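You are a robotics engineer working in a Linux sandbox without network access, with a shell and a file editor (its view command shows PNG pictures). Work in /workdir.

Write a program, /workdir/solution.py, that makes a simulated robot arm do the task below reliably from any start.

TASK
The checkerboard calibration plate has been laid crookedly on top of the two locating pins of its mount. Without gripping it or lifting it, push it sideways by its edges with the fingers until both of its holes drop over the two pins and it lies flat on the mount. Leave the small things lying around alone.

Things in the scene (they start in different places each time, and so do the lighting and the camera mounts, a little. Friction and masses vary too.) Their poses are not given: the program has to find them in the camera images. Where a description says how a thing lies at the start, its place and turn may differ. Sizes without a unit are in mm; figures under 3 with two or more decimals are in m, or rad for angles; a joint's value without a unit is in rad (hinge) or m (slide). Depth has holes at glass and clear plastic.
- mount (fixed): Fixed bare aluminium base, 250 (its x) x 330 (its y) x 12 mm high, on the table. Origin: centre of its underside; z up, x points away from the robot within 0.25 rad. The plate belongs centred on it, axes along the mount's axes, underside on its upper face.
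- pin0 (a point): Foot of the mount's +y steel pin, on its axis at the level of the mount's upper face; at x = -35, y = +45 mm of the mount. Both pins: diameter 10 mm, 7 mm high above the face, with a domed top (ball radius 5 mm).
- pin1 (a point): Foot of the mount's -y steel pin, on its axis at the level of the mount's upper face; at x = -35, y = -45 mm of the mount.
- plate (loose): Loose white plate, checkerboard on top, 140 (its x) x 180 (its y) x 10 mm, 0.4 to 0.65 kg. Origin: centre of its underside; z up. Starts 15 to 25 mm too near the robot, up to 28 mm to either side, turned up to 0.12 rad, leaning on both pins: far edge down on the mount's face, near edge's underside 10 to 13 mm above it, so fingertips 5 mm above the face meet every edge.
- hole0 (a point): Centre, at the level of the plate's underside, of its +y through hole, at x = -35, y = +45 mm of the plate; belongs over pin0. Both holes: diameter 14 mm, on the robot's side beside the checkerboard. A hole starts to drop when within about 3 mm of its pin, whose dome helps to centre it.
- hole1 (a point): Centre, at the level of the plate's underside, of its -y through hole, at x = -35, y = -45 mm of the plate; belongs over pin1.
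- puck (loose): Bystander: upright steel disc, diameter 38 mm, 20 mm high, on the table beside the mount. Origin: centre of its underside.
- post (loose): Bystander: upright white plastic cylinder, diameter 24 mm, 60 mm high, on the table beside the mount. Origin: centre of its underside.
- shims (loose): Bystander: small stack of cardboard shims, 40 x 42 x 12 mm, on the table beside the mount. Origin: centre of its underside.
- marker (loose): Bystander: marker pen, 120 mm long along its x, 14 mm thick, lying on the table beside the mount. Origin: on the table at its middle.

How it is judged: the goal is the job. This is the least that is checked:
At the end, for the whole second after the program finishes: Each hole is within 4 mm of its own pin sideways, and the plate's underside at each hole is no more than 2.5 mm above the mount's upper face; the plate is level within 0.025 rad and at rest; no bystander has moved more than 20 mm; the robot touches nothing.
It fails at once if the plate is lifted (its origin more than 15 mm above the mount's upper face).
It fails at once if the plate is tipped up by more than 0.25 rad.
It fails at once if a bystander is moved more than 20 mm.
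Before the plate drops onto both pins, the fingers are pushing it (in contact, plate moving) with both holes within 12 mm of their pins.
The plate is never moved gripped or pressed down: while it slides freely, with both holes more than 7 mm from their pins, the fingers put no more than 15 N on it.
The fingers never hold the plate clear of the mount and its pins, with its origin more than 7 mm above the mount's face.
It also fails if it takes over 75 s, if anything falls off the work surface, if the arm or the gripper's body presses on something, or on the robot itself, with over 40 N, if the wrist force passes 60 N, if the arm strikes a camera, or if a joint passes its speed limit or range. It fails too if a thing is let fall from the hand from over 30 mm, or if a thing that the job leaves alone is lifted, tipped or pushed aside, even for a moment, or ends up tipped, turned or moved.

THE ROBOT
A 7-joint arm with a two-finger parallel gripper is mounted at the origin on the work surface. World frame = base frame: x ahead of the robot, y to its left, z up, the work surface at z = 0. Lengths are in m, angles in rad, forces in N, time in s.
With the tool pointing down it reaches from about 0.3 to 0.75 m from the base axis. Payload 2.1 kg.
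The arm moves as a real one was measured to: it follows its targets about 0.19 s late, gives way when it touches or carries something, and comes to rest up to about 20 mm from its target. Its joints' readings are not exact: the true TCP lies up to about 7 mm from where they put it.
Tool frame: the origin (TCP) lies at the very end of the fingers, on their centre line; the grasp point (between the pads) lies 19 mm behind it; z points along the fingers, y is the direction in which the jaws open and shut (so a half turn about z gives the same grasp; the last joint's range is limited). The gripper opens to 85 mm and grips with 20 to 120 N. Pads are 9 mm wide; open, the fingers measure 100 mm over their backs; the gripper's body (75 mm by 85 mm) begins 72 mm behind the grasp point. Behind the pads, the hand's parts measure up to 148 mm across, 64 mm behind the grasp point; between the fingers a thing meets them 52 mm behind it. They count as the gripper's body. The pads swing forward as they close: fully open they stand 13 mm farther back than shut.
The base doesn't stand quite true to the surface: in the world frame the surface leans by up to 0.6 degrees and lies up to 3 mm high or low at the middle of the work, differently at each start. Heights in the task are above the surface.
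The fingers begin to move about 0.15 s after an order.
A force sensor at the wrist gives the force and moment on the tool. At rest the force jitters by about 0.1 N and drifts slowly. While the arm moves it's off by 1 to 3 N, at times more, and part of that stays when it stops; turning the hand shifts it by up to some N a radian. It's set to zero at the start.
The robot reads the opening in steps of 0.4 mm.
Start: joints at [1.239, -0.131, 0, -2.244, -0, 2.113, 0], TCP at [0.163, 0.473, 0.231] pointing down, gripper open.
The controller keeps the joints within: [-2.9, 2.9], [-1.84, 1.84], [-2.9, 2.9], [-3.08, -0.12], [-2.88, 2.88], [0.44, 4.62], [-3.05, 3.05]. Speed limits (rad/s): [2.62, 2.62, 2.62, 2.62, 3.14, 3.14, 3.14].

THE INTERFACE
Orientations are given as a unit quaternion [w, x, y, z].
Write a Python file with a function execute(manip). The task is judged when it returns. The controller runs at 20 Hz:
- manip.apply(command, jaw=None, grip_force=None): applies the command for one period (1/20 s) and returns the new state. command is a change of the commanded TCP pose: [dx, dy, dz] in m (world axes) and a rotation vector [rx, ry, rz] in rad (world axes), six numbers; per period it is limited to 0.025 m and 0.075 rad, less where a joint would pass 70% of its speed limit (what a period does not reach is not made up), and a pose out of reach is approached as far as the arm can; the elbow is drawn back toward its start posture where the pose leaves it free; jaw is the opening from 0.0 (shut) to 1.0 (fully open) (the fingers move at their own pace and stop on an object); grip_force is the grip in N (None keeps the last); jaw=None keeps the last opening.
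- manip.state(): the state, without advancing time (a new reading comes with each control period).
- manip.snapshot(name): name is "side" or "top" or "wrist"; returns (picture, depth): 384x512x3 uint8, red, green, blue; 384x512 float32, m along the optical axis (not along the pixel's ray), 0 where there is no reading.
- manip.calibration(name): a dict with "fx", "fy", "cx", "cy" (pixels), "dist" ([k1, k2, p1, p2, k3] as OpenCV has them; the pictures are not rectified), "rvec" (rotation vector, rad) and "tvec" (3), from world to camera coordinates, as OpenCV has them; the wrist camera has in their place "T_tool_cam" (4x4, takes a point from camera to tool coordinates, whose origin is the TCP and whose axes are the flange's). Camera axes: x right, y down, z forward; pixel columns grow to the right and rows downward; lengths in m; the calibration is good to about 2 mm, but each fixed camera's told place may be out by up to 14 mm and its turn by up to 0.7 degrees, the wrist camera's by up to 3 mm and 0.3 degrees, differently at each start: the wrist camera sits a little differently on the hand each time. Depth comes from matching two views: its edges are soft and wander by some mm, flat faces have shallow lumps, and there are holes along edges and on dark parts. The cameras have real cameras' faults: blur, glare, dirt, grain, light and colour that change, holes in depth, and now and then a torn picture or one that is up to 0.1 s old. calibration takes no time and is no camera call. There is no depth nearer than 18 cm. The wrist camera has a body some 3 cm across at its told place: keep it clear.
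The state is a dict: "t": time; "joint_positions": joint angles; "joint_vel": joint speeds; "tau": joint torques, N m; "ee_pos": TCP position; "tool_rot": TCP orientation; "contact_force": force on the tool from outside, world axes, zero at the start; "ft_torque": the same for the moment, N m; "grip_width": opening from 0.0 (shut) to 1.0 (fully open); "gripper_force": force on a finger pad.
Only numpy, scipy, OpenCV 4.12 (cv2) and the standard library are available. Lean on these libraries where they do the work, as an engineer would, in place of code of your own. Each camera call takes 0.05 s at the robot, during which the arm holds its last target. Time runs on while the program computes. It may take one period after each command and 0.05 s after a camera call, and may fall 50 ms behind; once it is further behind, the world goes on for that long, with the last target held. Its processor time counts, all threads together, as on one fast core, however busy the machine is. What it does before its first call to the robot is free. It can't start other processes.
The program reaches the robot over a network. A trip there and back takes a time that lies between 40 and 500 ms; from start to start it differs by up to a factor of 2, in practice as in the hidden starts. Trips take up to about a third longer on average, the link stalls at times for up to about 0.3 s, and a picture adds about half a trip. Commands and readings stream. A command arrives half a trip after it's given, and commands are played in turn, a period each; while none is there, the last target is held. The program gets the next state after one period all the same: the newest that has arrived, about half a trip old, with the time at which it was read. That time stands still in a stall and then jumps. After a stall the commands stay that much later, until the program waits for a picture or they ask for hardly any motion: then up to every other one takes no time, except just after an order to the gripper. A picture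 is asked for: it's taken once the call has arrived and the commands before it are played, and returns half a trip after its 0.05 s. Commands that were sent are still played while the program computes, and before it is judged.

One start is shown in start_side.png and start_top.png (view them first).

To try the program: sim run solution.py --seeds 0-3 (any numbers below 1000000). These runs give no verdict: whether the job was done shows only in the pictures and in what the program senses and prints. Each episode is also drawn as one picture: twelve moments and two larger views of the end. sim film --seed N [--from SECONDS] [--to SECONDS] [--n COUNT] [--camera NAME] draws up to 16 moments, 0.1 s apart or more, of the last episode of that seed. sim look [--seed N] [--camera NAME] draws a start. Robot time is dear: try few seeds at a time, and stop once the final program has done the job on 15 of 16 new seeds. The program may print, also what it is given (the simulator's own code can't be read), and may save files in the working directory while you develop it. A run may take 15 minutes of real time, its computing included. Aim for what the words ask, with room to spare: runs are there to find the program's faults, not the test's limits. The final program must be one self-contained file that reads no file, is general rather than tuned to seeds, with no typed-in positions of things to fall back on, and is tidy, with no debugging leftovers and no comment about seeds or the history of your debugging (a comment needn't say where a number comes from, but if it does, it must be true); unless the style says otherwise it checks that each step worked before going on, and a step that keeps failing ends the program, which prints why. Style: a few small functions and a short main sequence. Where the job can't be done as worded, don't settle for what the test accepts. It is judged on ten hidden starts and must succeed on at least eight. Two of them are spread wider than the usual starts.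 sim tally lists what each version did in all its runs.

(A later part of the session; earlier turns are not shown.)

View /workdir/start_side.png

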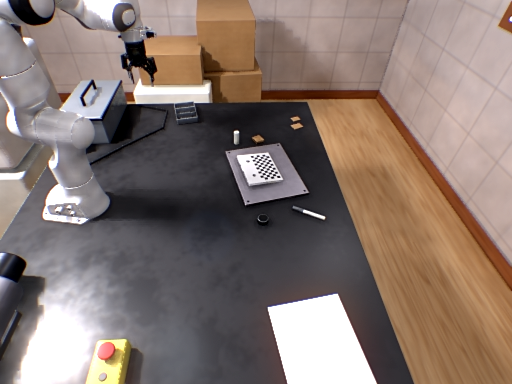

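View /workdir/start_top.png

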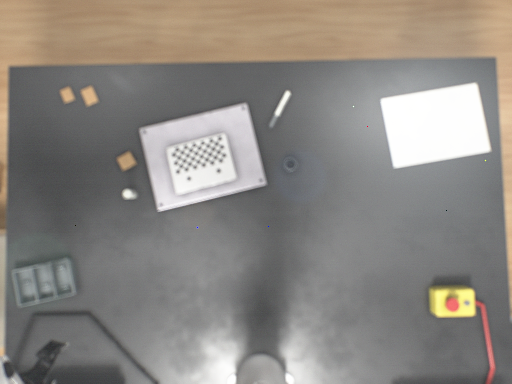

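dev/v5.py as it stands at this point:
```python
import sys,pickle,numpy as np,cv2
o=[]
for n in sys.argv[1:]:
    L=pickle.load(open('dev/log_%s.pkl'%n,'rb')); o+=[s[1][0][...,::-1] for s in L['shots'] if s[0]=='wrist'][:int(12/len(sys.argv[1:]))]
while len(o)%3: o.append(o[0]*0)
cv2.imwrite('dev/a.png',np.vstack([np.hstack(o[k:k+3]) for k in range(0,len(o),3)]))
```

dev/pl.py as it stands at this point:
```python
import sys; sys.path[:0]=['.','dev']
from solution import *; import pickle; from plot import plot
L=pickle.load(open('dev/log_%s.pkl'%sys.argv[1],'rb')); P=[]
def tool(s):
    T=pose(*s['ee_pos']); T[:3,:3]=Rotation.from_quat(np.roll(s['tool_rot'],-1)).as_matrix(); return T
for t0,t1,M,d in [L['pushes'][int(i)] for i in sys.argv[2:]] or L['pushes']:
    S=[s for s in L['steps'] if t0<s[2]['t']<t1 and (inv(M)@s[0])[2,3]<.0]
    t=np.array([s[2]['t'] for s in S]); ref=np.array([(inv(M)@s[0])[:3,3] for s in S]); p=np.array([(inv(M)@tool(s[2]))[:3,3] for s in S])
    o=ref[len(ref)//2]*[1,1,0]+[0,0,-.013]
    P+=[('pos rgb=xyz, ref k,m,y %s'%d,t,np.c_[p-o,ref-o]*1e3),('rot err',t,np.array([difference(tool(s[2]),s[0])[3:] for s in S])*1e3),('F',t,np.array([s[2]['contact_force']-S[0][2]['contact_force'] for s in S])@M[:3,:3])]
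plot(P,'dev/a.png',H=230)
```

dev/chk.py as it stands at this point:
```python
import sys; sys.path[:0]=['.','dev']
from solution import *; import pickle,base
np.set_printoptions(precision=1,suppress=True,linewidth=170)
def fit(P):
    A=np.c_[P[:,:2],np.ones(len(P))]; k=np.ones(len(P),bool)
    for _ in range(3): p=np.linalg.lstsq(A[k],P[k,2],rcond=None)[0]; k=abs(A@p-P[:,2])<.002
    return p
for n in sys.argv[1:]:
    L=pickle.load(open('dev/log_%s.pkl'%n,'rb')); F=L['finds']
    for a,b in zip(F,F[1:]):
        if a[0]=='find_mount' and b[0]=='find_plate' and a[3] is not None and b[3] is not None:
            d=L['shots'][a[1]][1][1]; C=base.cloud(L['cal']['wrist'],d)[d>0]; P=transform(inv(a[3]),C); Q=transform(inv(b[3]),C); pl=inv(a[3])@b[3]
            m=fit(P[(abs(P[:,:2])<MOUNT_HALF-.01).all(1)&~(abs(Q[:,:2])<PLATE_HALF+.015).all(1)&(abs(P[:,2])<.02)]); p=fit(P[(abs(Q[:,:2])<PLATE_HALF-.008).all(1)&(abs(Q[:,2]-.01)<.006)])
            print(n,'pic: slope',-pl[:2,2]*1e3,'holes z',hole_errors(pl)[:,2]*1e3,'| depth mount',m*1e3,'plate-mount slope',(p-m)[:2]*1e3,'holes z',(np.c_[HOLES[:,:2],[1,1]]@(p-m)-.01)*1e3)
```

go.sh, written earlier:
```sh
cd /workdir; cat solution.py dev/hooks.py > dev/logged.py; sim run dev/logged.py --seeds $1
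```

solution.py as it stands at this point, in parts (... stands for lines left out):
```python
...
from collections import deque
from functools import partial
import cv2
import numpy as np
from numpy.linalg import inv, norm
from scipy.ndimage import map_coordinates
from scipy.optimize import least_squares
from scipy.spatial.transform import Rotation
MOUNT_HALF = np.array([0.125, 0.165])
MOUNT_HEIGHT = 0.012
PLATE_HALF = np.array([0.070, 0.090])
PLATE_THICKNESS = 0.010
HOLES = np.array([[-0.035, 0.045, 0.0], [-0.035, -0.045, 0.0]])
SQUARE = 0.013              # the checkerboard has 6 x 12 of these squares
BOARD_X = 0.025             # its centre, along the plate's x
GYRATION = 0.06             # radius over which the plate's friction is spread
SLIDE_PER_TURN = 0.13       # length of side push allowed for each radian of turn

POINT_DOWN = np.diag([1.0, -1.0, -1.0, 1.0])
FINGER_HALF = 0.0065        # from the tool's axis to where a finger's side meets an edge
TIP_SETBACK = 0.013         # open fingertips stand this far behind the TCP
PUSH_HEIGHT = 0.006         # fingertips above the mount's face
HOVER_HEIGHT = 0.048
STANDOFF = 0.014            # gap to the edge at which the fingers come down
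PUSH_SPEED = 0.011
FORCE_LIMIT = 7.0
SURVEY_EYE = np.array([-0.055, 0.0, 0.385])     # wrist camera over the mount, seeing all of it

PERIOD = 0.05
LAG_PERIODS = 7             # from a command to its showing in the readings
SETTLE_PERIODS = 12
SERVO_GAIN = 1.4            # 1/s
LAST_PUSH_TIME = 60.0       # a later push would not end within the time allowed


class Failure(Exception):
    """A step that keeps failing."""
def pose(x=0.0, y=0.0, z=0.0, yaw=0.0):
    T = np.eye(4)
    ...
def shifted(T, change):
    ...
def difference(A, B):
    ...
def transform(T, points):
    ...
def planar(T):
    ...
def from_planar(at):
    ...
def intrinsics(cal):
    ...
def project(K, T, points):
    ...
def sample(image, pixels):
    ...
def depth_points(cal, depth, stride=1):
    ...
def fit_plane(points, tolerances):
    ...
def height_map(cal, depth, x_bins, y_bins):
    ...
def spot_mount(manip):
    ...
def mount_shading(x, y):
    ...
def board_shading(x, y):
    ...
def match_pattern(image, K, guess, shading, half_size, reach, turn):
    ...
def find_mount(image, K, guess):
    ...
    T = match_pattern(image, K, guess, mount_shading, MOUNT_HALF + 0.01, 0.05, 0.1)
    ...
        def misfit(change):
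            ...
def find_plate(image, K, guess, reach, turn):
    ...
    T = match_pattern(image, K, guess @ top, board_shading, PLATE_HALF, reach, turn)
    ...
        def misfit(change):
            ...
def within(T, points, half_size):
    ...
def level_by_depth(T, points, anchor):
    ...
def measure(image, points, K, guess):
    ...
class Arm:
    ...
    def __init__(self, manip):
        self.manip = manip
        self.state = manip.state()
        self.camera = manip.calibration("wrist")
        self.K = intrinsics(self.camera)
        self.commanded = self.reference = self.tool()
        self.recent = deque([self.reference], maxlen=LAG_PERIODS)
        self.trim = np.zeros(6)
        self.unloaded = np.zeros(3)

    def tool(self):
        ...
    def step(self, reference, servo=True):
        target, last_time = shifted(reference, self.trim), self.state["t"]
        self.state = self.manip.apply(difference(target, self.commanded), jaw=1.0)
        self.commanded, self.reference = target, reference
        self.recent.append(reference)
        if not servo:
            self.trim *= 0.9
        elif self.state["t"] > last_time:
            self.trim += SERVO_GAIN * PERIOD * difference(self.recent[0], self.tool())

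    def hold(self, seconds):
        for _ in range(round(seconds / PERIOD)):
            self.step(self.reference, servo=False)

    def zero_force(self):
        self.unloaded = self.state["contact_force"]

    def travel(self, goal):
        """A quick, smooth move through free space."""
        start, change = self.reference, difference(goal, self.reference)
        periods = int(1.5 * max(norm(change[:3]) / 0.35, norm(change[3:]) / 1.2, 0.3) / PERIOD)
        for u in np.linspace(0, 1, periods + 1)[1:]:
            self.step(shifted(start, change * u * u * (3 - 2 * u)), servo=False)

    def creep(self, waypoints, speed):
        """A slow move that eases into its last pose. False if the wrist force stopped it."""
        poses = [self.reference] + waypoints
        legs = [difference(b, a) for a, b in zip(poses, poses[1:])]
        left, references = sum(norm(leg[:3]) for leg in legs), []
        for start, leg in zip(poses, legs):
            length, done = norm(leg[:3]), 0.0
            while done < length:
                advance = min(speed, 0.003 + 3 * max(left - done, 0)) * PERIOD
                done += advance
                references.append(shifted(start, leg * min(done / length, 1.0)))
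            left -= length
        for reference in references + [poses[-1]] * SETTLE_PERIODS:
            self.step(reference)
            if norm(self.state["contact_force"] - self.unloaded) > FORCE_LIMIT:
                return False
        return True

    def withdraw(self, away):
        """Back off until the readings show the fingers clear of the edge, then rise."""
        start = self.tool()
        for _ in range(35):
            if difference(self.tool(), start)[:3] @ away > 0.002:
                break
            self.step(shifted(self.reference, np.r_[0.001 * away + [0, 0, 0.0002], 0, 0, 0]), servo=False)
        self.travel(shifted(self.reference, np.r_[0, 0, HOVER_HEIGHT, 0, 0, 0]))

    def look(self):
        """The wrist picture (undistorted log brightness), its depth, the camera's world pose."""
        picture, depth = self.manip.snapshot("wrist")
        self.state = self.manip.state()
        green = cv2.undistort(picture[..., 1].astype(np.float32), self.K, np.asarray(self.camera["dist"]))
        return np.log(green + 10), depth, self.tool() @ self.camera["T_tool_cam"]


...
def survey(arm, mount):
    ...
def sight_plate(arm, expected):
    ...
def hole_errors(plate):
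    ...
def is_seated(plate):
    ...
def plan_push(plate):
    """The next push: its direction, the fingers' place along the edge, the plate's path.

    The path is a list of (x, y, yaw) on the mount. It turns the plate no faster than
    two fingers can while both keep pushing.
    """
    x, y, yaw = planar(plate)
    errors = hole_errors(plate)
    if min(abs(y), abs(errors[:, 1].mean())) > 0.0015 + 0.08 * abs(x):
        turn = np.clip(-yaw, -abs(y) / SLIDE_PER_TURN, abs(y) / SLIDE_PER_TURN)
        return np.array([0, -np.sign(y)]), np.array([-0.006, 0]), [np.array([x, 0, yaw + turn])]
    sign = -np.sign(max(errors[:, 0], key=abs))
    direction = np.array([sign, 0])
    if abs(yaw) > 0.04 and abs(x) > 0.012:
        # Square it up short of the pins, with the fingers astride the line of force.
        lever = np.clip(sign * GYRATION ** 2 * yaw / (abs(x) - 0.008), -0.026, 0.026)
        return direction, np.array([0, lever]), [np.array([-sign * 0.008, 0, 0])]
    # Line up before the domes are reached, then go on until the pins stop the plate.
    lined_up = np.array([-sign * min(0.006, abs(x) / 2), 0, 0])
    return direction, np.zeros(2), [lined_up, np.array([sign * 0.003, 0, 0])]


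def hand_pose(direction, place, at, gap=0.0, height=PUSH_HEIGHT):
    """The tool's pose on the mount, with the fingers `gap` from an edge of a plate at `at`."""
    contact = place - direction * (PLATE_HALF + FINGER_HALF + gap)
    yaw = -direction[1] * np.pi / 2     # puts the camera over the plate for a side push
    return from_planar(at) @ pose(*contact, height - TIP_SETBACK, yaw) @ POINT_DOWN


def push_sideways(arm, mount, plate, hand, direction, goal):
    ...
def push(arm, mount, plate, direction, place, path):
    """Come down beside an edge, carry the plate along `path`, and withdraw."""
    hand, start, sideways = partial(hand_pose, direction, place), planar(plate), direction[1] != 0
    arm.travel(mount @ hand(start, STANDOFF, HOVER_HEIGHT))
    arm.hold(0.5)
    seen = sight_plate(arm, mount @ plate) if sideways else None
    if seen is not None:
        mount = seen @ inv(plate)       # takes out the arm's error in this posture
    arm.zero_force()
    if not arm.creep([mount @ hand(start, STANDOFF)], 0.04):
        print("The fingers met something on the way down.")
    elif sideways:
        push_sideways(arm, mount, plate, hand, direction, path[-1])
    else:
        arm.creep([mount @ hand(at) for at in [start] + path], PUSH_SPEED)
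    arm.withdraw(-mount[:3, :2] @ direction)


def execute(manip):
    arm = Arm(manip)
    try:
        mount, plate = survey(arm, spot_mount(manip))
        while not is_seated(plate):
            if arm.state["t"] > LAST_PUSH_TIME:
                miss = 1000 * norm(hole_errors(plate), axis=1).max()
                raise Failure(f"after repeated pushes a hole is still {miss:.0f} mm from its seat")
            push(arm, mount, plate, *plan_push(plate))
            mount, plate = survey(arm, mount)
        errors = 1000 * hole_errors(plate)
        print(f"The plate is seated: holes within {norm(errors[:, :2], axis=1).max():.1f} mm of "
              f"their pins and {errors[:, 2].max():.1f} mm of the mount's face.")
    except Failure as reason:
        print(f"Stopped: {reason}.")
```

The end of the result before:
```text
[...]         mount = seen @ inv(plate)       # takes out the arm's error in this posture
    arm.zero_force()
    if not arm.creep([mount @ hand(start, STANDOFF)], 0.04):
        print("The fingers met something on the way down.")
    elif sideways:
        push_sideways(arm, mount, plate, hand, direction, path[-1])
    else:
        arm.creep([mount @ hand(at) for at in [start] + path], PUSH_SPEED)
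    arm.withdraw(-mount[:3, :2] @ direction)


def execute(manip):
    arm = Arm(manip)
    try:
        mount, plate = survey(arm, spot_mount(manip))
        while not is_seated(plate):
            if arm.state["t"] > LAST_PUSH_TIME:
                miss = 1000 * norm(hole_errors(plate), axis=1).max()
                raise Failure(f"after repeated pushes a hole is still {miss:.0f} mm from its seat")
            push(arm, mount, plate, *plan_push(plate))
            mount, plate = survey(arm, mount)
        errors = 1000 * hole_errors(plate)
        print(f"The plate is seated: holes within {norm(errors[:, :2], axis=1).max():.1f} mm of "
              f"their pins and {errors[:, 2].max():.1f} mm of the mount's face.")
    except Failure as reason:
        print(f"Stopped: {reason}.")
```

```bash
cd /workdir; python - <<'E'
s=open('solution.py').read()
s=s.replace('''        start = self.tool()
        for _ in range(35):''','''        start, back = self.tool(), np.r_[0.001 * away + [0, 0, 0.0002], 0, 0, 0]
        for _ in range(35):''').replace("shifted(self.reference, np.r_[0.001 * away + [0, 0, 0.0002], 0, 0, 0])","shifted(self.reference, back)")
s=s.replace('np.float32), self.K, np.asarray(self.camera["dist"]))','np.float32), self.K,\n                              np.asarray(self.camera["dist"]))')
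open('solution.py','w').write(s)
E
sim run solution.py --seeds 100-107
```

```text
seed 100: ran (14.5 s, 0.21 s of it while the program computed)
  peaks (forces smoothed over 0.04 s; joint_speed as a share of its limit): {'wrist_N': 2.14, 'joint_speed': 0.37}
  printed:
    The plate is seated: holes within 1.0 mm of their pins and 0.1 mm of the mount's face.
seed 101: ran (27.96 s, 0.36 s of it while the program computed)
  peaks (forces smoothed over 0.04 s; joint_speed as a share of its limit): {'wrist_N': 2.98, 'joint_speed': 0.43}
  printed:
    The plate is seated: holes within 1.6 mm of their pins and 0.2 mm of the mount's face.
seed 102: ran (37.38 s, 0.46 s of it while the program computed)
  peaks (forces smoothed over 0.04 s; joint_speed as a share of its limit): {'wrist_N': 9.89, 'joint_speed': 0.38}
  printed:
    The fingers met something on the way down.
    The fingers met something on the way down.
    The plate is seated: holes within 2.1 mm of their pins and 0.2 mm of the mount's face.
seed 103: ran (30.02 s, 0.35 s of it while the program computed)
  peaks (forces smoothed over 0.04 s; joint_speed as a share of its limit): {'wrist_N': 1.9, 'joint_speed': 0.34}
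  printed:
    The plate is seated: holes within 1.8 mm of their pins and 0.2 mm of the mount's face.
seed 104: ran (29.34 s, 0.39 s of it while the program computed)
  peaks (forces smoothed over 0.04 s; joint_speed as a share of its limit): {'wrist_N': 2.24, 'joint_speed': 0.4}
  printed:
    The plate is seated: holes within 1.6 mm of their pins and 0.1 mm of the mount's face.
seed 105: ran (28.97 s, 0.31 s of it while the program computed)
  peaks (forces smoothed over 0.04 s; joint_speed as a share of its limit): {'wrist_N': 2.41, 'joint_speed': 0.42}
  printed:
    The plate is seated: holes within 1.5 mm of their pins and 0.1 mm of the mount's face.
seed 106: ran (29.56 s, 0.29 s of it while the program computed)
  peaks (forces smoothed over 0.04 s; joint_speed as a share of its limit): {'wrist_N': 2.12, 'joint_speed': 0.39}
  printed:
    The plate is seated: holes within 0.6 mm of their pins and 0.1 mm of the mount's face.
seed 107: ran (40.79 s, 0.37 s of it while the program computed)
  peaks (forces smoothed over 0.04 s; joint_speed as a share of its limit): {'wrist_N': 3.13, 'joint_speed': 0.43}
  printed:
    The plate is seated: holes within 1.4 mm of their pins and 0.2 mm of the mount's face.
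seed 100 drawn, picture: /workdir/pics/film_28_100.png
seed 101 drawn, picture: /workdir/pics/film_28_101.png
seed 102 drawn, picture: /workdir/pics/film_28_102.png
seed 103 drawn, picture: /workdir/pics/film_28_103.png
seed 104 drawn, picture: /workdir/pics/film_28_104.png
seed 105 drawn, picture: /workdir/pics/film_28_105.png
seed 106 drawn, picture: /workdir/pics/film_28_106.png
seed 107 drawn, picture: /workdir/pics/film_28_107.png
8 run
```

```bash
cd /workdir; rm dev/log_*; bash dev/go.sh 102; n=$(ls dev/log_* | sed 's/.*log_//;s/.pkl//'); python dev/v5.py $n; cp dev/a.png dev/b.png; python dev/pl.py $n 0 1; python dev/chk.py $n
```

View /workdir/dev/b.png

View /workdir/dev/a.png

```text
seed 102: ran (37.06 s, 0.54 s of it while the program computed)
  peaks (forces smoothed over 0.04 s; joint_speed as a share of its limit): {'wrist_N': 11.02, 'joint_speed': 0.38}
  printed:
    3.9 survey plate [-18.5  -1.8   5.7   0.6  75.8  14.7] holes [-19.1  -2.3   8.4 -17.7  -2.3   8.4]
      push [1. 0.] [0. 0.] [array([-6.,  0.,  0.]), array([3., 0., 0.])]
      7.2 force stop [-1.6 -0.2  7.2]
    The fingers met something on the way down.
    10.5 survey plate [-18.4  -1.7   5.7   1.4  76.9  15.2] holes [-19.   -2.2   8.5 -17.6  -2.2   8.4]
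      push [1. 0.] [0. 0.] [array([-6.,  0.,  0.]), array([3., 0., 0.])]
      13.6 force stop [-8.3  1.  24.7]
    The fingers met something on the way down.
    17.0 survey plate [-18.5  -1.9   5.7   1.2  77.1  15.2] holes [-19.   -2.4   8.4 -17.7  -2.4   8.3]
      push [1. 0.] [0. 0.] [array([-6.,  0.,  0.]), array([3., 0., 0.])]
      22.7 force stop [-5.   0.2 10.4]
    25.9 survey plate [-9.  -2.   5.2 -1.1 70.3 12.4] holes [-9.5 -2.4  7.6 -8.4 -2.4  7.7]
      push [1. 0.] [0. 0.] [array([-4.5,  0. ,  0. ]), array([3., 0., 0.])]
    35.6 survey plate [ 1.5  1.6  0.2  0.6 -0.4 -0.3] holes [1.5 1.6 0.2 1.4 1.6 0.1]
    The plate is seated: holes within 2.2 mm of their pins and 0.2 mm of the mount's face.
    log 46565
seed 102 drawn, picture: /workdir/pics/film_29_102.png
1 run
46565 pic: slope [-77.5  -5.3] holes z [9.5 9.9] | depth mount [ 2.2 -3.2 -0.1] plate-mount slope [-77.1  -0.3] holes z [7. 7.]
46565 pic: slope [-72.5  -5.7] holes z [9.1 9.5] | depth mount [ 2.4 -4.  -0.1] plate-mount slope [-77.3  -0.2] holes z [7.  7.1]
46565 pic: slope [-74.   -4.7] holes z [9.3 9.6] | depth mount [ 0.7 -1.4 -0.1] plate-mount slope [-77.6  -0. ] holes z [7. 7.]
46565 pic: slope [-63.9  -7.6] holes z [8.1 8.7] | depth mount [ 1.2 -4.6 -0.1] plate-mount slope [-71.2  -1.6] holes z [7.  7.1]
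46565 pic: slope [ 1.9 -6.6] holes z [1.  1.6] | depth mount [ 2.2 -5.5 -0.1] plate-mount slope [-0.2  0.3] holes z [0.2 0.2]
```

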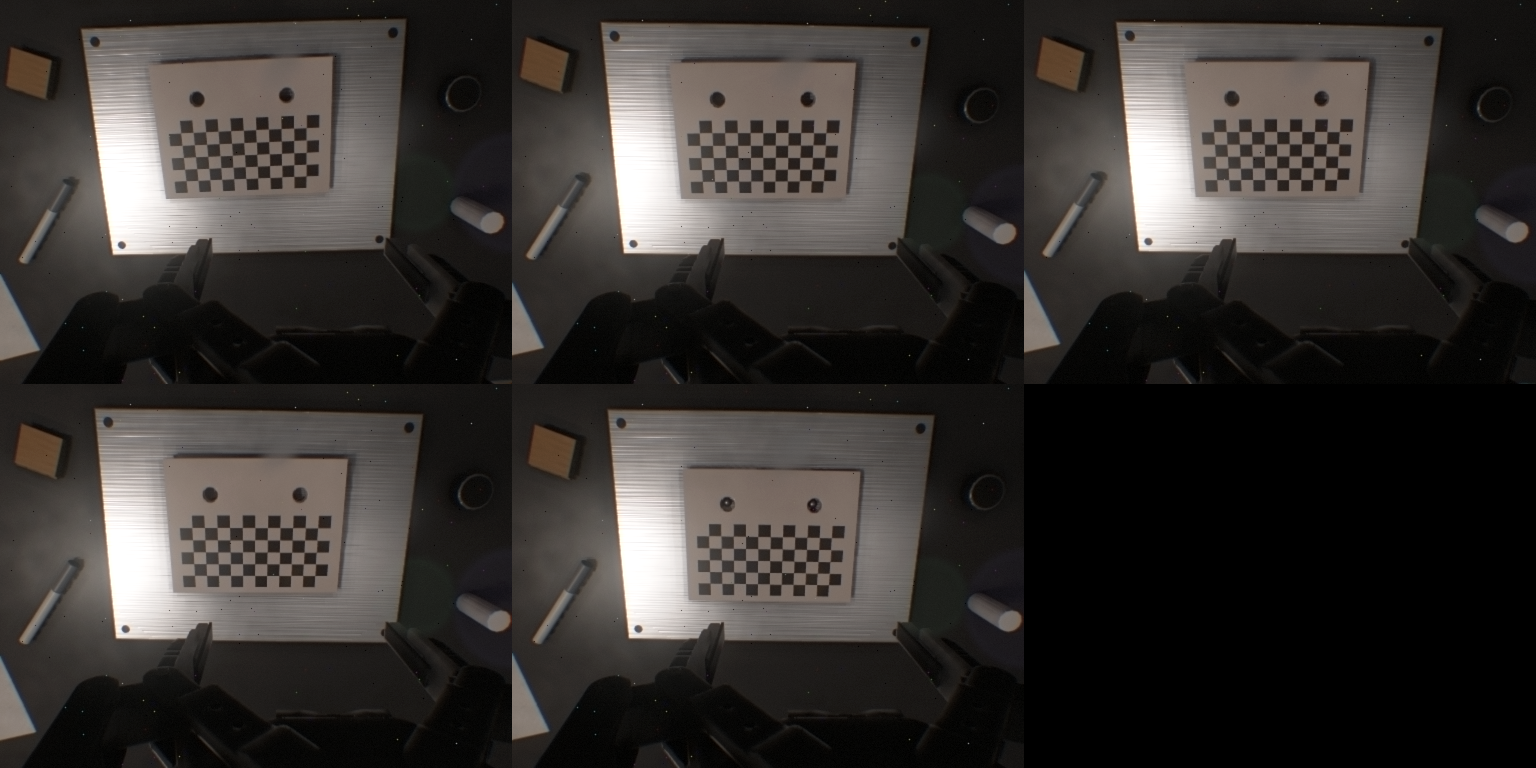

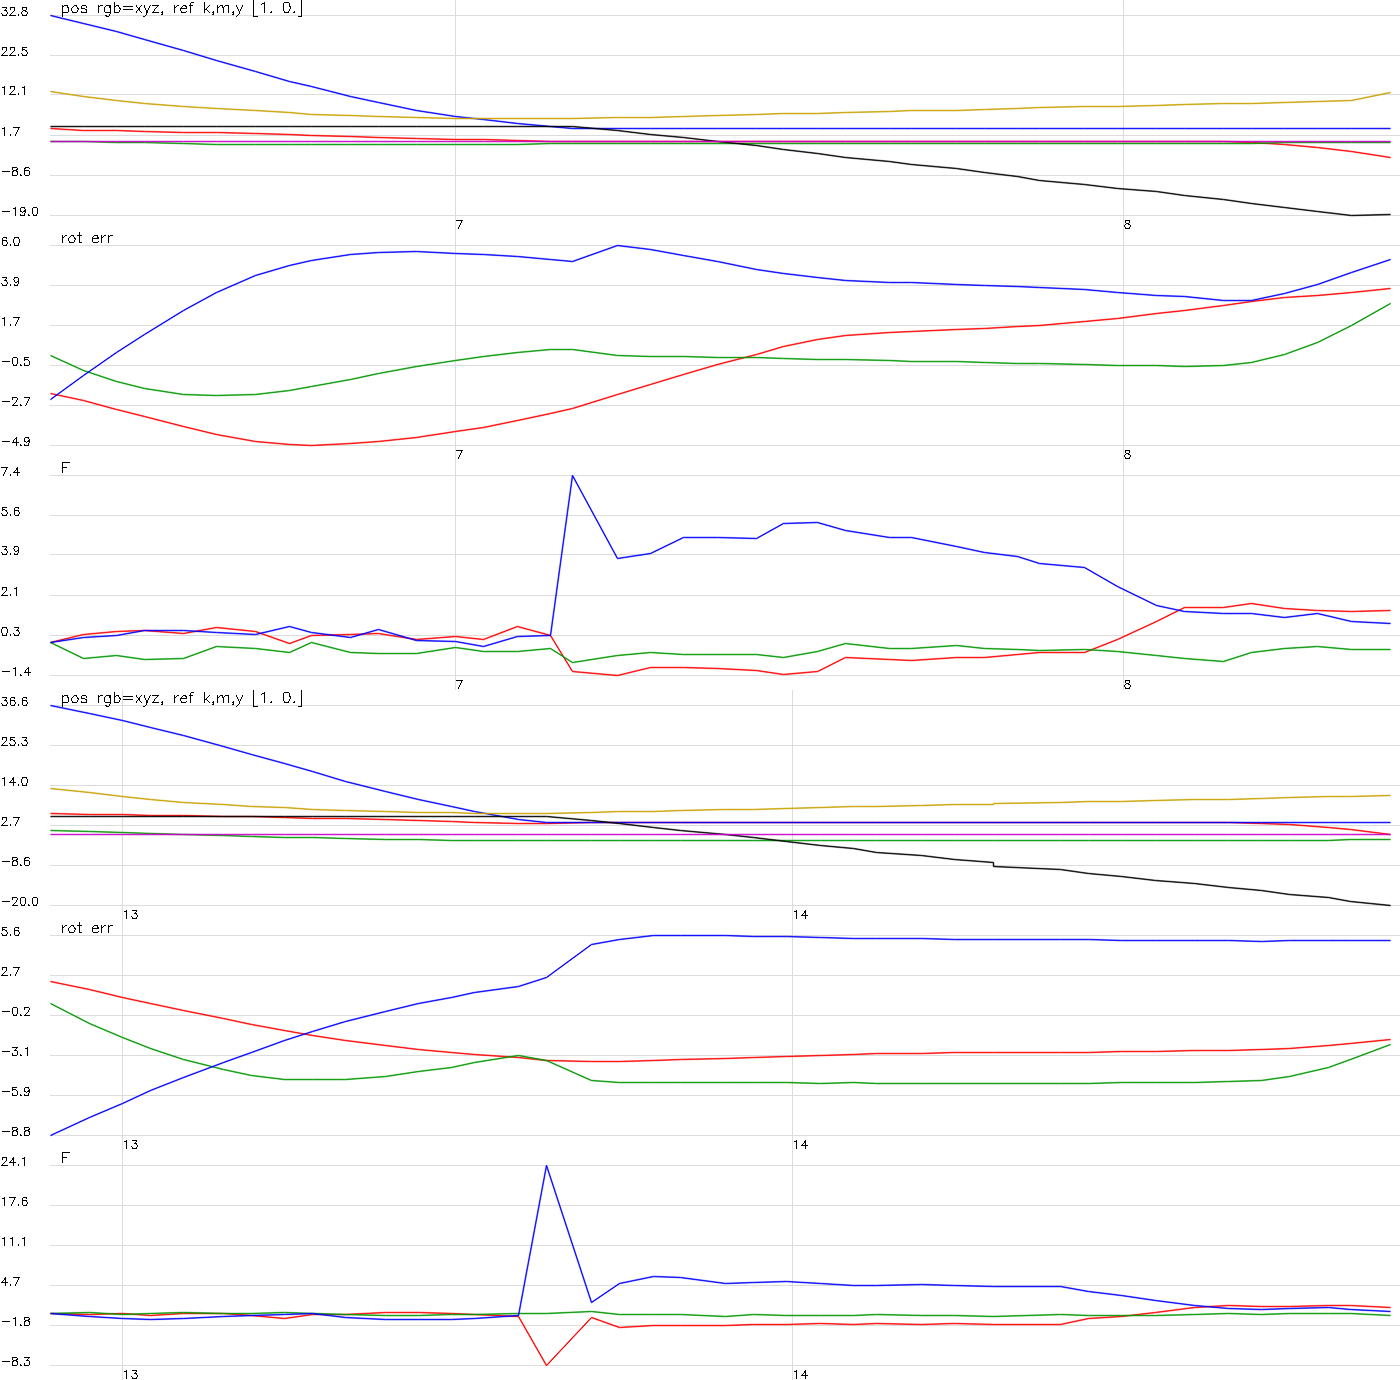

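```bash
cd /workdir; python - <<'E'
s=open('solution.py').read()
def rep(a,b):
    global s
    assert s.count(a)==1,a
    s=s.replace(a,b)
rep('''PUSH_HEIGHT = 0.006         # fingertips above the mount's face
HOVER_HEIGHT = 0.048
''','''NEAR_HEIGHT = 0.008         # fingertips above the mount's face, at the raised near edge,
SIDE_HEIGHT = 0.0065        # at a side edge,
FAR_HEIGHT = 0.0055         # and at the far edge
HOVER_RISE = 0.042
''')
rep('''LAG_PERIODS = 7             # from a command to its showing in the readings
SETTLE_PERIODS = 12''','''MIN_LAG, MAX_LAG = 7, 11    # periods from a command to its showing in the readings
SETTLE_PERIODS = 15''')
rep("deque([self.reference], maxlen=LAG_PERIODS)","deque([self.reference] * MAX_LAG, maxlen=MAX_LAG)")
rep('''            self.trim += SERVO_GAIN * PERIOD * difference(self.recent[0], self.tool())
''','''            # The lag varies, so the reading is compared with the nearest reference it may answer.
            due = min(list(self.recent)[:MAX_LAG - MIN_LAG + 1],
                      key=lambda T: norm(T[:3, 3] - self.state["ee_pos"]))
            self.trim += SERVO_GAIN * PERIOD * difference(due, self.tool())
''')
rep('''    def travel(self''','''    def load(self):
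        return self.state["contact_force"] - self.unloaded

    def travel(self''')
rep('norm(self.state["contact_force"] - self.unloaded) > FORCE','norm(self.load()) > FORCE')
rep("np.r_[0, 0, HOVER_HEIGHT, 0, 0, 0]","np.r_[0, 0, HOVER_RISE, 0, 0, 0]")
rep("the fingers' place along the edge, the plate's path.\n\n    The path is a list of (x, y, yaw) on the mount. It turns the plate no faster than\n    two fingers can while both keep pushing.",
    "the fingers' place, and the plate's path.\n\n    The place is an offset from the middle of the edge's foot. The path is a list of (x, y, yaw)\n    on the mount, turning the plate no faster than two fingers can while both keep pushing.")
rep("        return np.array([0, -np.sign(y)]), np.array([-0.006, 0]), [np.array([x, 0, yaw + turn])]",
    "        place = np.array([-0.009, 0, SIDE_HEIGHT])\n        return np.array([0, -np.sign(y)]), place, [np.array([x, 0, yaw + turn])]")
rep("    direction = np.array([sign, 0])\n","    direction, height = np.array([sign, 0]), NEAR_HEIGHT if sign > 0 else FAR_HEIGHT\n")
rep("np.array([0, lever])","np.array([0, lever, height])")
rep("return direction, np.zeros(2), [","return direction, np.array([0, 0, height]), [")
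rep("gap=0.0, height=PUSH_HEIGHT)","gap=0.0, rise=0.0)")
rep("contact = place - direction","contact = place[:2] - direction")
rep("pose(*contact, height - TIP_SETBACK, yaw)","pose(*contact, place[2] + rise - TIP_SETBACK, yaw)")
rep("STANDOFF, HOVER_HEIGHT","STANDOFF, HOVER_RISE")
rep('''carry the plate along `path`, and withdraw."""''','''carry the plate along `path`, and withdraw.

    Returns whether the push was cut short by the fingertips bearing down on something.
    """''')
rep('''    if not arm.creep([mount @ hand(start, STANDOFF)], 0.04):
        print("The fingers met something on the way down.")
    elif sideways:
        push_sideways(arm, mount, plate, hand, direction, path[-1])
    else:
        arm.creep([mount @ hand(at) for at in [start] + path], PUSH_SPEED)
    arm.withdraw(-mount[:3, :2] @ direction)
''','''    if arm.creep([mount @ hand(start, STANDOFF)], DESCENT_SPEED):
        if sideways:
            push_sideways(arm, mount, plate, hand, direction, path[-1])
        else:
            arm.creep([mount @ hand(at) for at in [start] + path], PUSH_SPEED)
    grounded = arm.load()[2] > 0.7 * FORCE_LIMIT
    arm.withdraw(-mount[:3, :2] @ direction)
    return grounded
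''')
rep("PUSH_SPEED = 0.011\n","DESCENT_SPEED = 0.03\nPUSH_SPEED = 0.011\n")
rep('''            push(arm, mount, plate, *plan_push(plate))
''','''            direction, place, path = plan_push(plate)
            if push(arm, mount, plate, direction, place + [0, 0, extra_height], path):
                print("The fingertips touched down; the next push is made higher.")
                extra_height = min(extra_height + 0.002, 0.004)
''')
rep("    arm = Arm(manip)\n    try:","    arm, extra_height = Arm(manip), 0.0\n    try:")
open('solution.py','w').write(s)
E
rm dev/log_*; bash dev/go.sh 102; bash dev/go.sh 107;  bash dev/go.sh 12; python dev/pl.py 46565; cp dev/a.png dev/b.png;  python dev/pl.py 63545
```

View /workdir/dev/b.png

```text
seed 102: ran (16.6 s, 0.32 s of it while the program computed)
  peaks (forces smoothed over 0.04 s; joint_speed as a share of its limit): {'wrist_N': 2.01, 'joint_speed': 0.37}
  printed:
    3.9 survey plate [-18.5  -1.8   5.7   0.6  75.8  14.7] holes [-19.1  -2.3   8.4 -17.7  -2.3   8.4]
      push [1. 0.] [0. 0. 8.] [array([-6.,  0.,  0.]), array([3., 0., 0.])]
    15.2 survey plate [ 1.  -0.1  0.2  0.7 -1.1 -1.9] holes [ 1.  -0.1  0.2  0.9 -0.1  0.1]
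    The plate is seated: holes within 1.0 mm of their pins and 0.2 mm of the mount's face.
    log 46565
seed 102 drawn, picture: /workdir/pics/film_30_102.png
1 run
seed 107: ran (31.95 s, 0.45 s of it while the program computed)
  peaks (forces smoothed over 0.04 s; joint_speed as a share of its limit): {'wrist_N': 2.66, 'joint_speed': 0.42}
  printed:
    4.4 survey plate [-20.3 -23.    5.9   9.5  70.6 117.4] holes [-25.2 -27.4   8.8 -14.7 -26.8   8. ]
      push [0. 1.] [-9.   0.   6.5] [array([-20.3,   0. ,   0. ])]
      7.0 sight-exp [-2.   3.2 -1.7  4.1  7.1  3.8] edge in tool [-19.4  -6.2  29.7] F [-0.8  0.7  0. ]
      14.1 sight-exp [-0.4 -4.   0.3 -8.3  8.3 -9.4] edge in tool [ -7.3  -1.9 -13. ] F [-0.2 -0.7 -0.8]
      15.6 sight-exp [ 0.2 -0.3  0.3 -7.5  6.9 -6.1] edge in tool [ -7.3  -1.9 -12.9] F [-0.1 -0.4 -0.6]
    19.2 survey plate [-21.1  -1.5   5.9   0.7  79.7  -6.2] holes [-20.7  -1.2   8.7 -21.3  -1.2   8.6]
      push [1. 0.] [0. 0. 8.] [array([-6.,  0.,  0.]), array([3., 0., 0.])]
    30.5 survey plate [-1.3  0.4  0.2  0.1 -0.1  0.7] holes [-1.3  0.4  0.2 -1.2  0.4  0.2]
    The plate is seated: holes within 1.4 mm of their pins and 0.2 mm of the mount's face.
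    log 80364
seed 107 drawn, picture: /workdir/pics/film_31_107.png
1 run
seed 12: ran (29.34 s, 0.33 s of it while the program computed)
  peaks (forces smoothed over 0.04 s; joint_speed as a share of its limit): {'wrist_N': 1.97, 'joint_speed': 0.46}
  printed:
    3.8 survey plate [-21.7 -14.7   5.8  -4.5  75.  -92.7] holes [-17.3 -11.7   8.3 -25.6 -11.3   8.7]
      push [0. 1.] [-9.   0.   6.5] [array([-21.7,   0. ,   0. ])]
      6.6 sight-exp [-3.4  5.  -2.4  7.5  9.   3.1] edge in tool [-25.7   0.1  27.2] F [0.6 0.3 0. ]
      12.9 sight-exp [  5.4  -1.2   0.5   1.8  -3.3 -55. ] edge in tool [ -9.1  -1.6 -13.9] F [ 0.9 -0.6  0.4]
      14.2 sight-exp [  5.1   0.3   0.7   1.6  -2.6 -60. ] edge in tool [ -9.7  -1.5 -13.9] F [ 0.8 -0.8  0.4]
    17.8 survey plate [-16.8   1.1   5.6  -3.4  73.4 -62.5] holes [-13.8   3.2   8.  -19.4   3.4   8.3]
      push [1. 0.] [  0.  -25.6   8. ] [array([-8.,  0.,  0.])]
    27.9 survey plate [-0.7 -0.4  0.1  0.7 -0.2  4.6] holes [-1.  -0.6  0.2 -0.5 -0.6  0.1]
    The plate is seated: holes within 1.1 mm of their pins and 0.2 mm of the mount's face.
    log 63545
seed 12 drawn, picture: /workdir/pics/film_32_12.png
1 run
```

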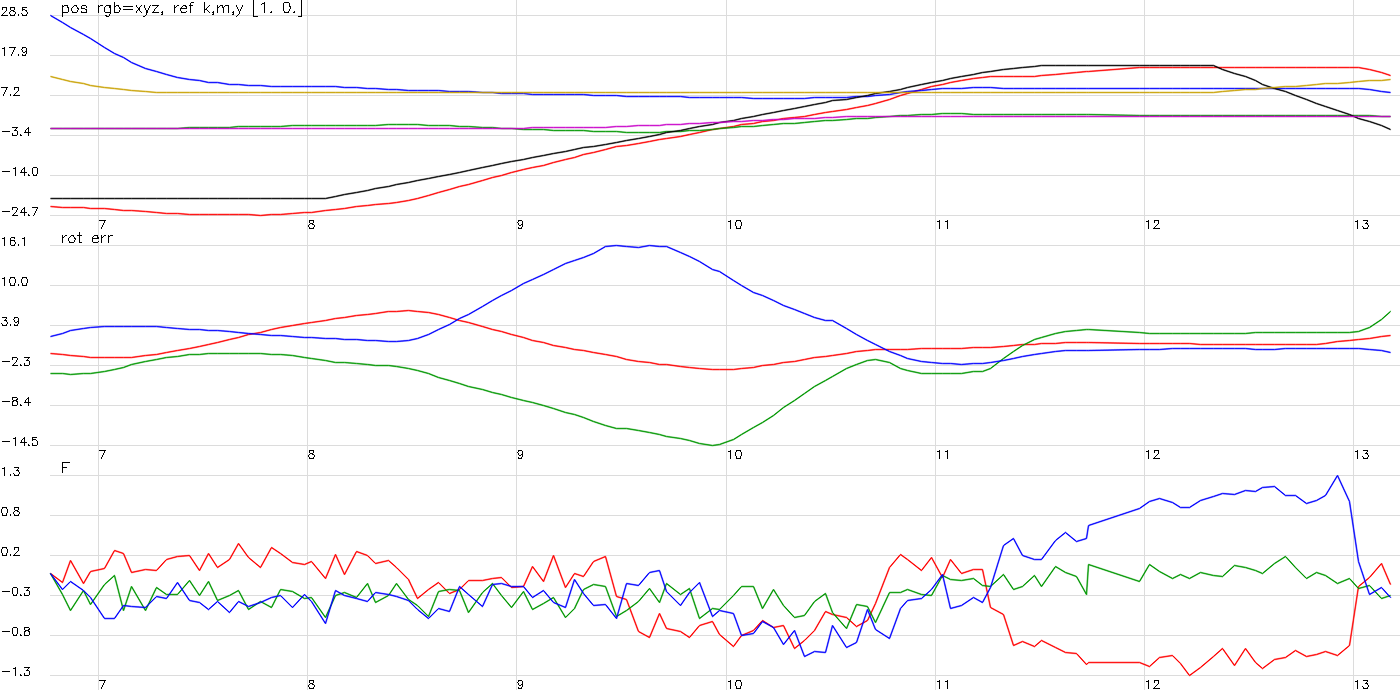

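```bash
cd /workdir; sim run solution.py --seeds 200-207 | grep -v -e drawn -e printed
```

```text
seed 200: ran (16.0 s, 0.23 s of it while the program computed)
  peaks (forces smoothed over 0.04 s; joint_speed as a share of its limit): {'wrist_N': 2.32, 'joint_speed': 0.36}
    The plate is seated: holes within 1.6 mm of their pins and 0.2 mm of the mount's face.
seed 201: ran (15.95 s, 0.28 s of it while the program computed)
  peaks (forces smoothed over 0.04 s; joint_speed as a share of its limit): {'wrist_N': 2.53, 'joint_speed': 0.4}
    The plate is seated: holes within 2.0 mm of their pins and 0.2 mm of the mount's face.
seed 202: ran (31.89 s, 0.3 s of it while the program computed)
  peaks (forces smoothed over 0.04 s; joint_speed as a share of its limit): {'wrist_N': 2.4, 'joint_speed': 0.37}
    The plate is seated: holes within 1.3 mm of their pins and 0.1 mm of the mount's face.
seed 203: ran (30.3 s, 0.27 s of it while the program computed)
  peaks (forces smoothed over 0.04 s; joint_speed as a share of its limit): {'wrist_N': 2.69, 'joint_speed': 0.38}
    The plate is seated: holes within 1.2 mm of their pins and 0.1 mm of the mount's face.
seed 204: ran (31.46 s, 0.36 s of it while the program computed)
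  peaks (forces smoothed over 0.04 s; joint_speed as a share of its limit): {'wrist_N': 2.93, 'joint_speed': 0.43}
    The plate is seated: holes within 1.7 mm of their pins and 0.1 mm of the mount's face.
seed 205: ran (31.22 s, 0.31 s of it while the program computed)
  peaks (forces smoothed over 0.04 s; joint_speed as a share of its limit): {'wrist_N': 2.77, 'joint_speed': 0.37}
    The plate is seated: holes within 1.1 mm of their pins and 0.2 mm of the mount's face.
seed 206: ran (28.5 s, 0.26 s of it while the program computed)
  peaks (forces smoothed over 0.04 s; joint_speed as a share of its limit): {'wrist_N': 3.01, 'joint_speed': 0.41}
    The plate is seated: holes within 0.9 mm of their pins and 0.2 mm of the mount's face.
seed 207: ran (24.52 s, 0.25 s of it while the program computed)
  peaks (forces smoothed over 0.04 s; joint_speed as a share of its limit): {'wrist_N': 2.03, 'joint_speed': 0.37}
    The plate is seated: holes within 1.4 mm of their pins and 0.1 mm of the mount's face.
8 run
```

```bash
cd /workdir; sim run solution.py --seeds 208-215 | grep -v -e drawn -e printed; sim tally; python - <<'E'
import cv2,glob,numpy as np
o=[]
for s in range(200,216):
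    im=cv2.imread(glob.glob(f'pics/film_*_{s}.png')[-1]); c=cv2.resize(im[-450:,:600],(440,330),interpolation=cv2.INTER_AREA); cv2.putText(c,str(s),(5,320),0,.7,(0,255,255),2); o.append(c)
cv2.imwrite('dev/a.png',np.vstack([np.hstack(o[k:k+4]) for k in range(0,16,4)]))
E
```

View /workdir/dev/a.png

```text
seed 208: ran (32.67 s, 0.28 s of it while the program computed)
  peaks (forces smoothed over 0.04 s; joint_speed as a share of its limit): {'wrist_N': 2.36, 'joint_speed': 0.47}
    The plate is seated: holes within 1.7 mm of their pins and 0.2 mm of the mount's face.
seed 209: ran (30.52 s, 0.24 s of it while the program computed)
  peaks (forces smoothed over 0.04 s; joint_speed as a share of its limit): {'wrist_N': 2.88, 'joint_speed': 0.43}
    The plate is seated: holes within 2.6 mm of their pins and 0.2 mm of the mount's face.
seed 210: ran (32.5 s, 0.32 s of it while the program computed)
  peaks (forces smoothed over 0.04 s; joint_speed as a share of its limit): {'wrist_N': 3.45, 'joint_speed': 0.49}
    The plate is seated: holes within 2.9 mm of their pins and 0.1 mm of the mount's face.
seed 211: ran (38.73 s, 0.34 s of it while the program computed)
  peaks (forces smoothed over 0.04 s; joint_speed as a share of its limit): {'wrist_N': 3.09, 'joint_speed': 0.37}
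    The plate is seated: holes within 0.9 mm of their pins and 0.1 mm of the mount's face.
seed 212: ran (31.56 s, 0.23 s of it while the program computed)
  peaks (forces smoothed over 0.04 s; joint_speed as a share of its limit): {'wrist_N': 2.58, 'joint_speed': 0.37}
    The plate is seated: holes within 1.6 mm of their pins and 0.1 mm of the mount's face.
seed 213: ran (32.02 s, 0.36 s of it while the program computed)
  peaks (forces smoothed over 0.04 s; joint_speed as a share of its limit): {'wrist_N': 2.76, 'joint_speed': 0.36}
    The plate is seated: holes within 2.9 mm of their pins and 0.0 mm of the mount's face.
seed 214: ran (32.08 s, 0.31 s of it while the program computed)
  peaks (forces smoothed over 0.04 s; joint_speed as a share of its limit): {'wrist_N': 2.73, 'joint_speed': 0.41}
    The plate is seated: holes within 0.5 mm of their pins and 0.2 mm of the mount's face.
seed 215: ran (30.77 s, 0.37 s of it while the program computed)
  peaks (forces smoothed over 0.04 s; joint_speed as a share of its limit): {'wrist_N': 1.95, 'joint_speed': 0.35}
    The plate is seated: holes within 0.8 mm of their pins and 0.2 mm of the mount's face.
8 run
version 1, dev/ex0.py: 1 runs, on seeds 0; peak wrist force 0 N, highest fall 0 mm, largest shift of a thing to be left alone 0 mm
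version 2, dev/ex1.py: 2 runs, on seeds 0-1; peak wrist force 2 N, highest fall 0 mm, largest shift of a thing to be left alone 0 mm
version 3, dev/logged.py: 2 runs, on seeds 0-1; peak wrist force 2 N, highest fall 0 mm, largest shift of a thing to be left alone 0 mm
version 4, dev/logged.py: 2 runs, on seeds 0-1; peak wrist force 4 N, highest fall 1 mm, largest shift of a thing to be left alone 0 mm
version 5, dev/logged.py: 5 runs, on seeds 2-6; peak wrist force 6 N, highest fall 0 mm, largest shift of a thing to be left alone 0 mm
version 6, dev/logged.py: 6 runs, on seeds 7-12; peak wrist force 4 N, highest fall 1 mm, largest shift of a thing to be left alone 0 mm
version 7, dev/faulty.py: 1 runs, on seeds 8; peak wrist force 2 N, highest fall 0 mm, largest shift of a thing to be left alone 0 mm
version 8, dev/faulty.py: 1 runs, on seeds 3; peak wrist force 3 N, highest fall 1 mm, largest shift of a thing to be left alone 0 mm
version 9, solution.py: 8 runs, on seeds 100-107; peak wrist force 10 N, highest fall 1 mm, largest shift of a thing to be left alone 0 mm
version 10, dev/logged.py: 1 runs, on seeds 102; peak wrist force 11 N, highest fall 0 mm, largest shift of a thing to be left alone 0 mm
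version 11, dev/logged.py: 3 runs, on seeds 12,102,107; peak wrist force 3 N, highest fall 1 mm, largest shift of a thing to be left alone 0 mm
version 12, solution.py as it stands: 16 runs, on seeds 200-215; peak wrist force 4 N, highest fall 1 mm, largest shift of a thing to be left alone 0 mm
```

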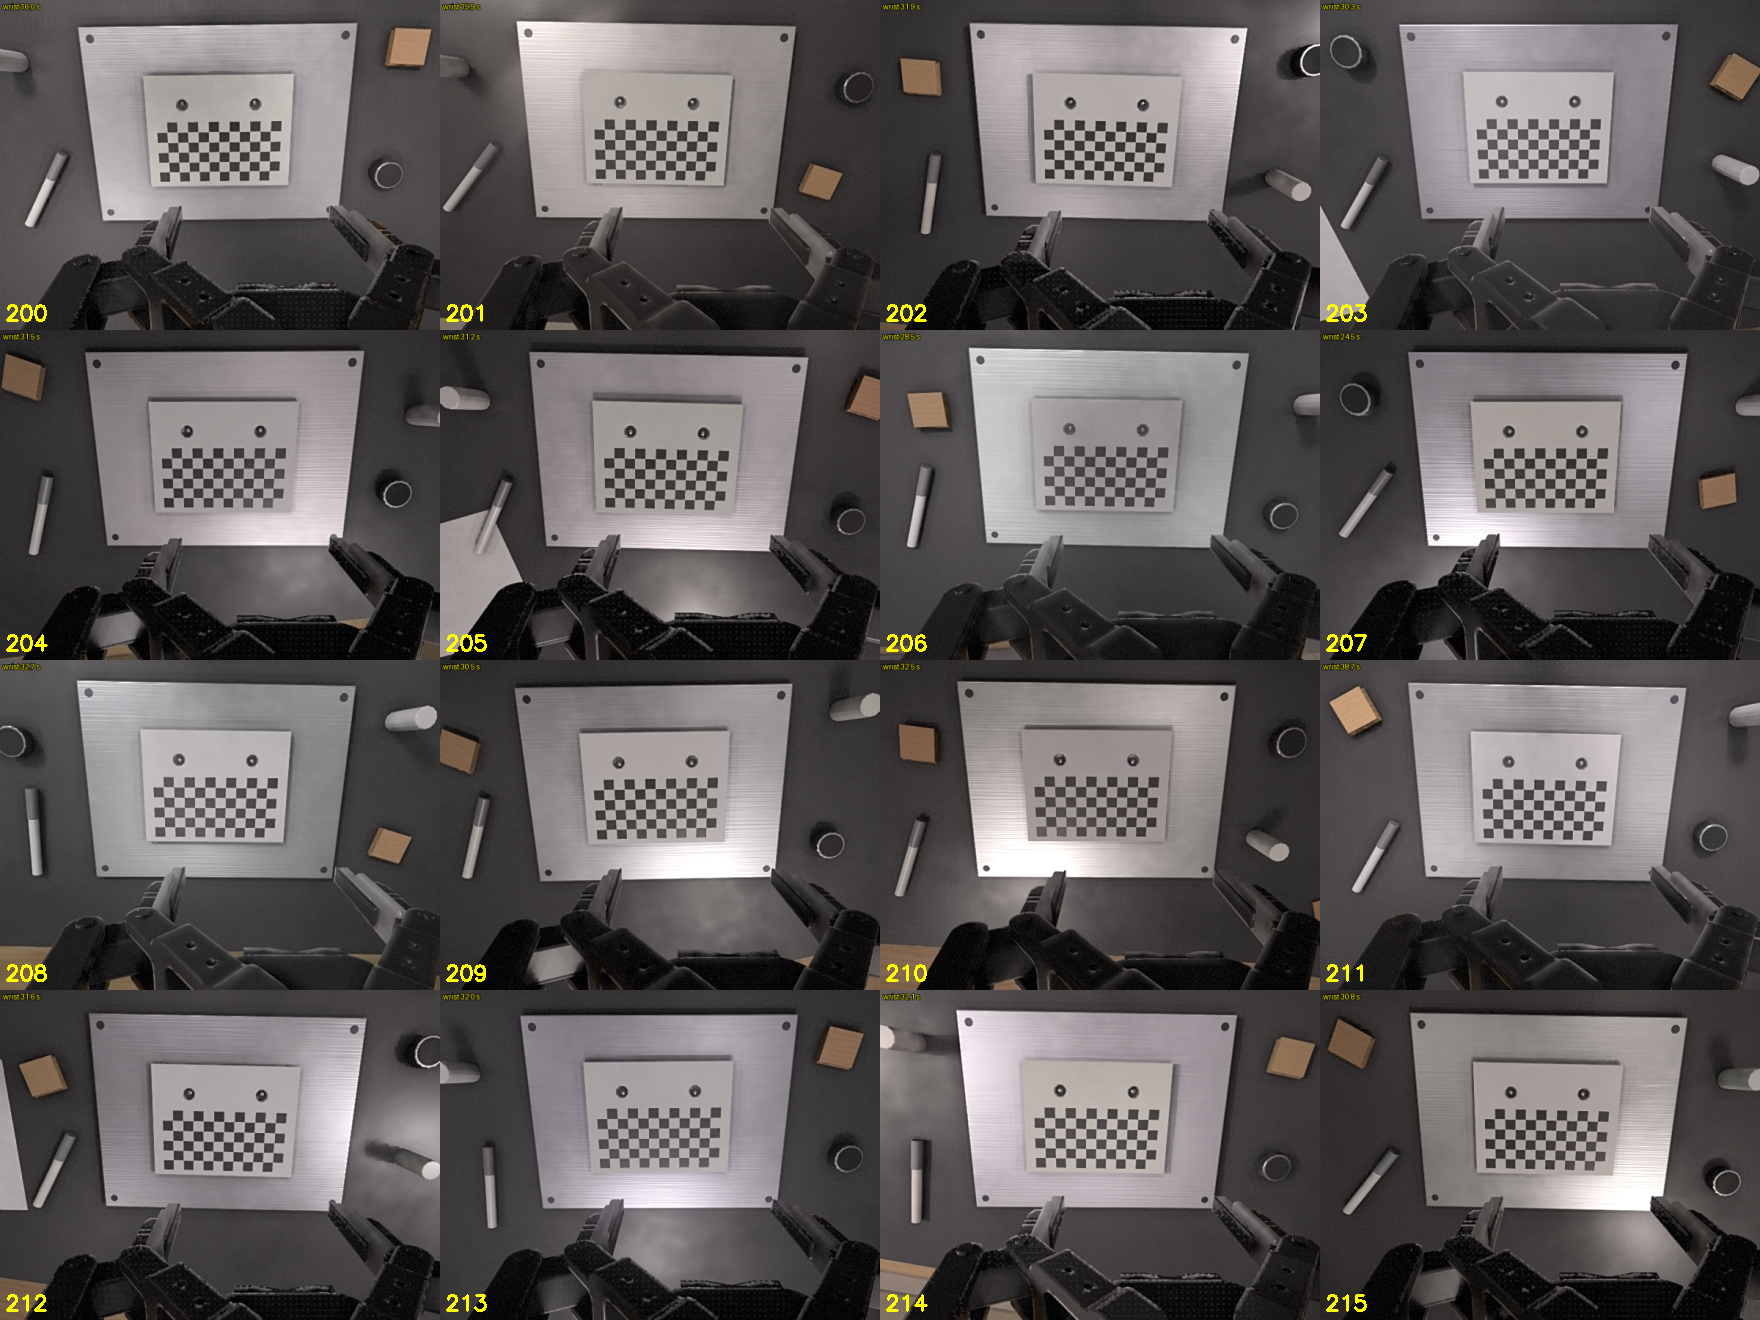

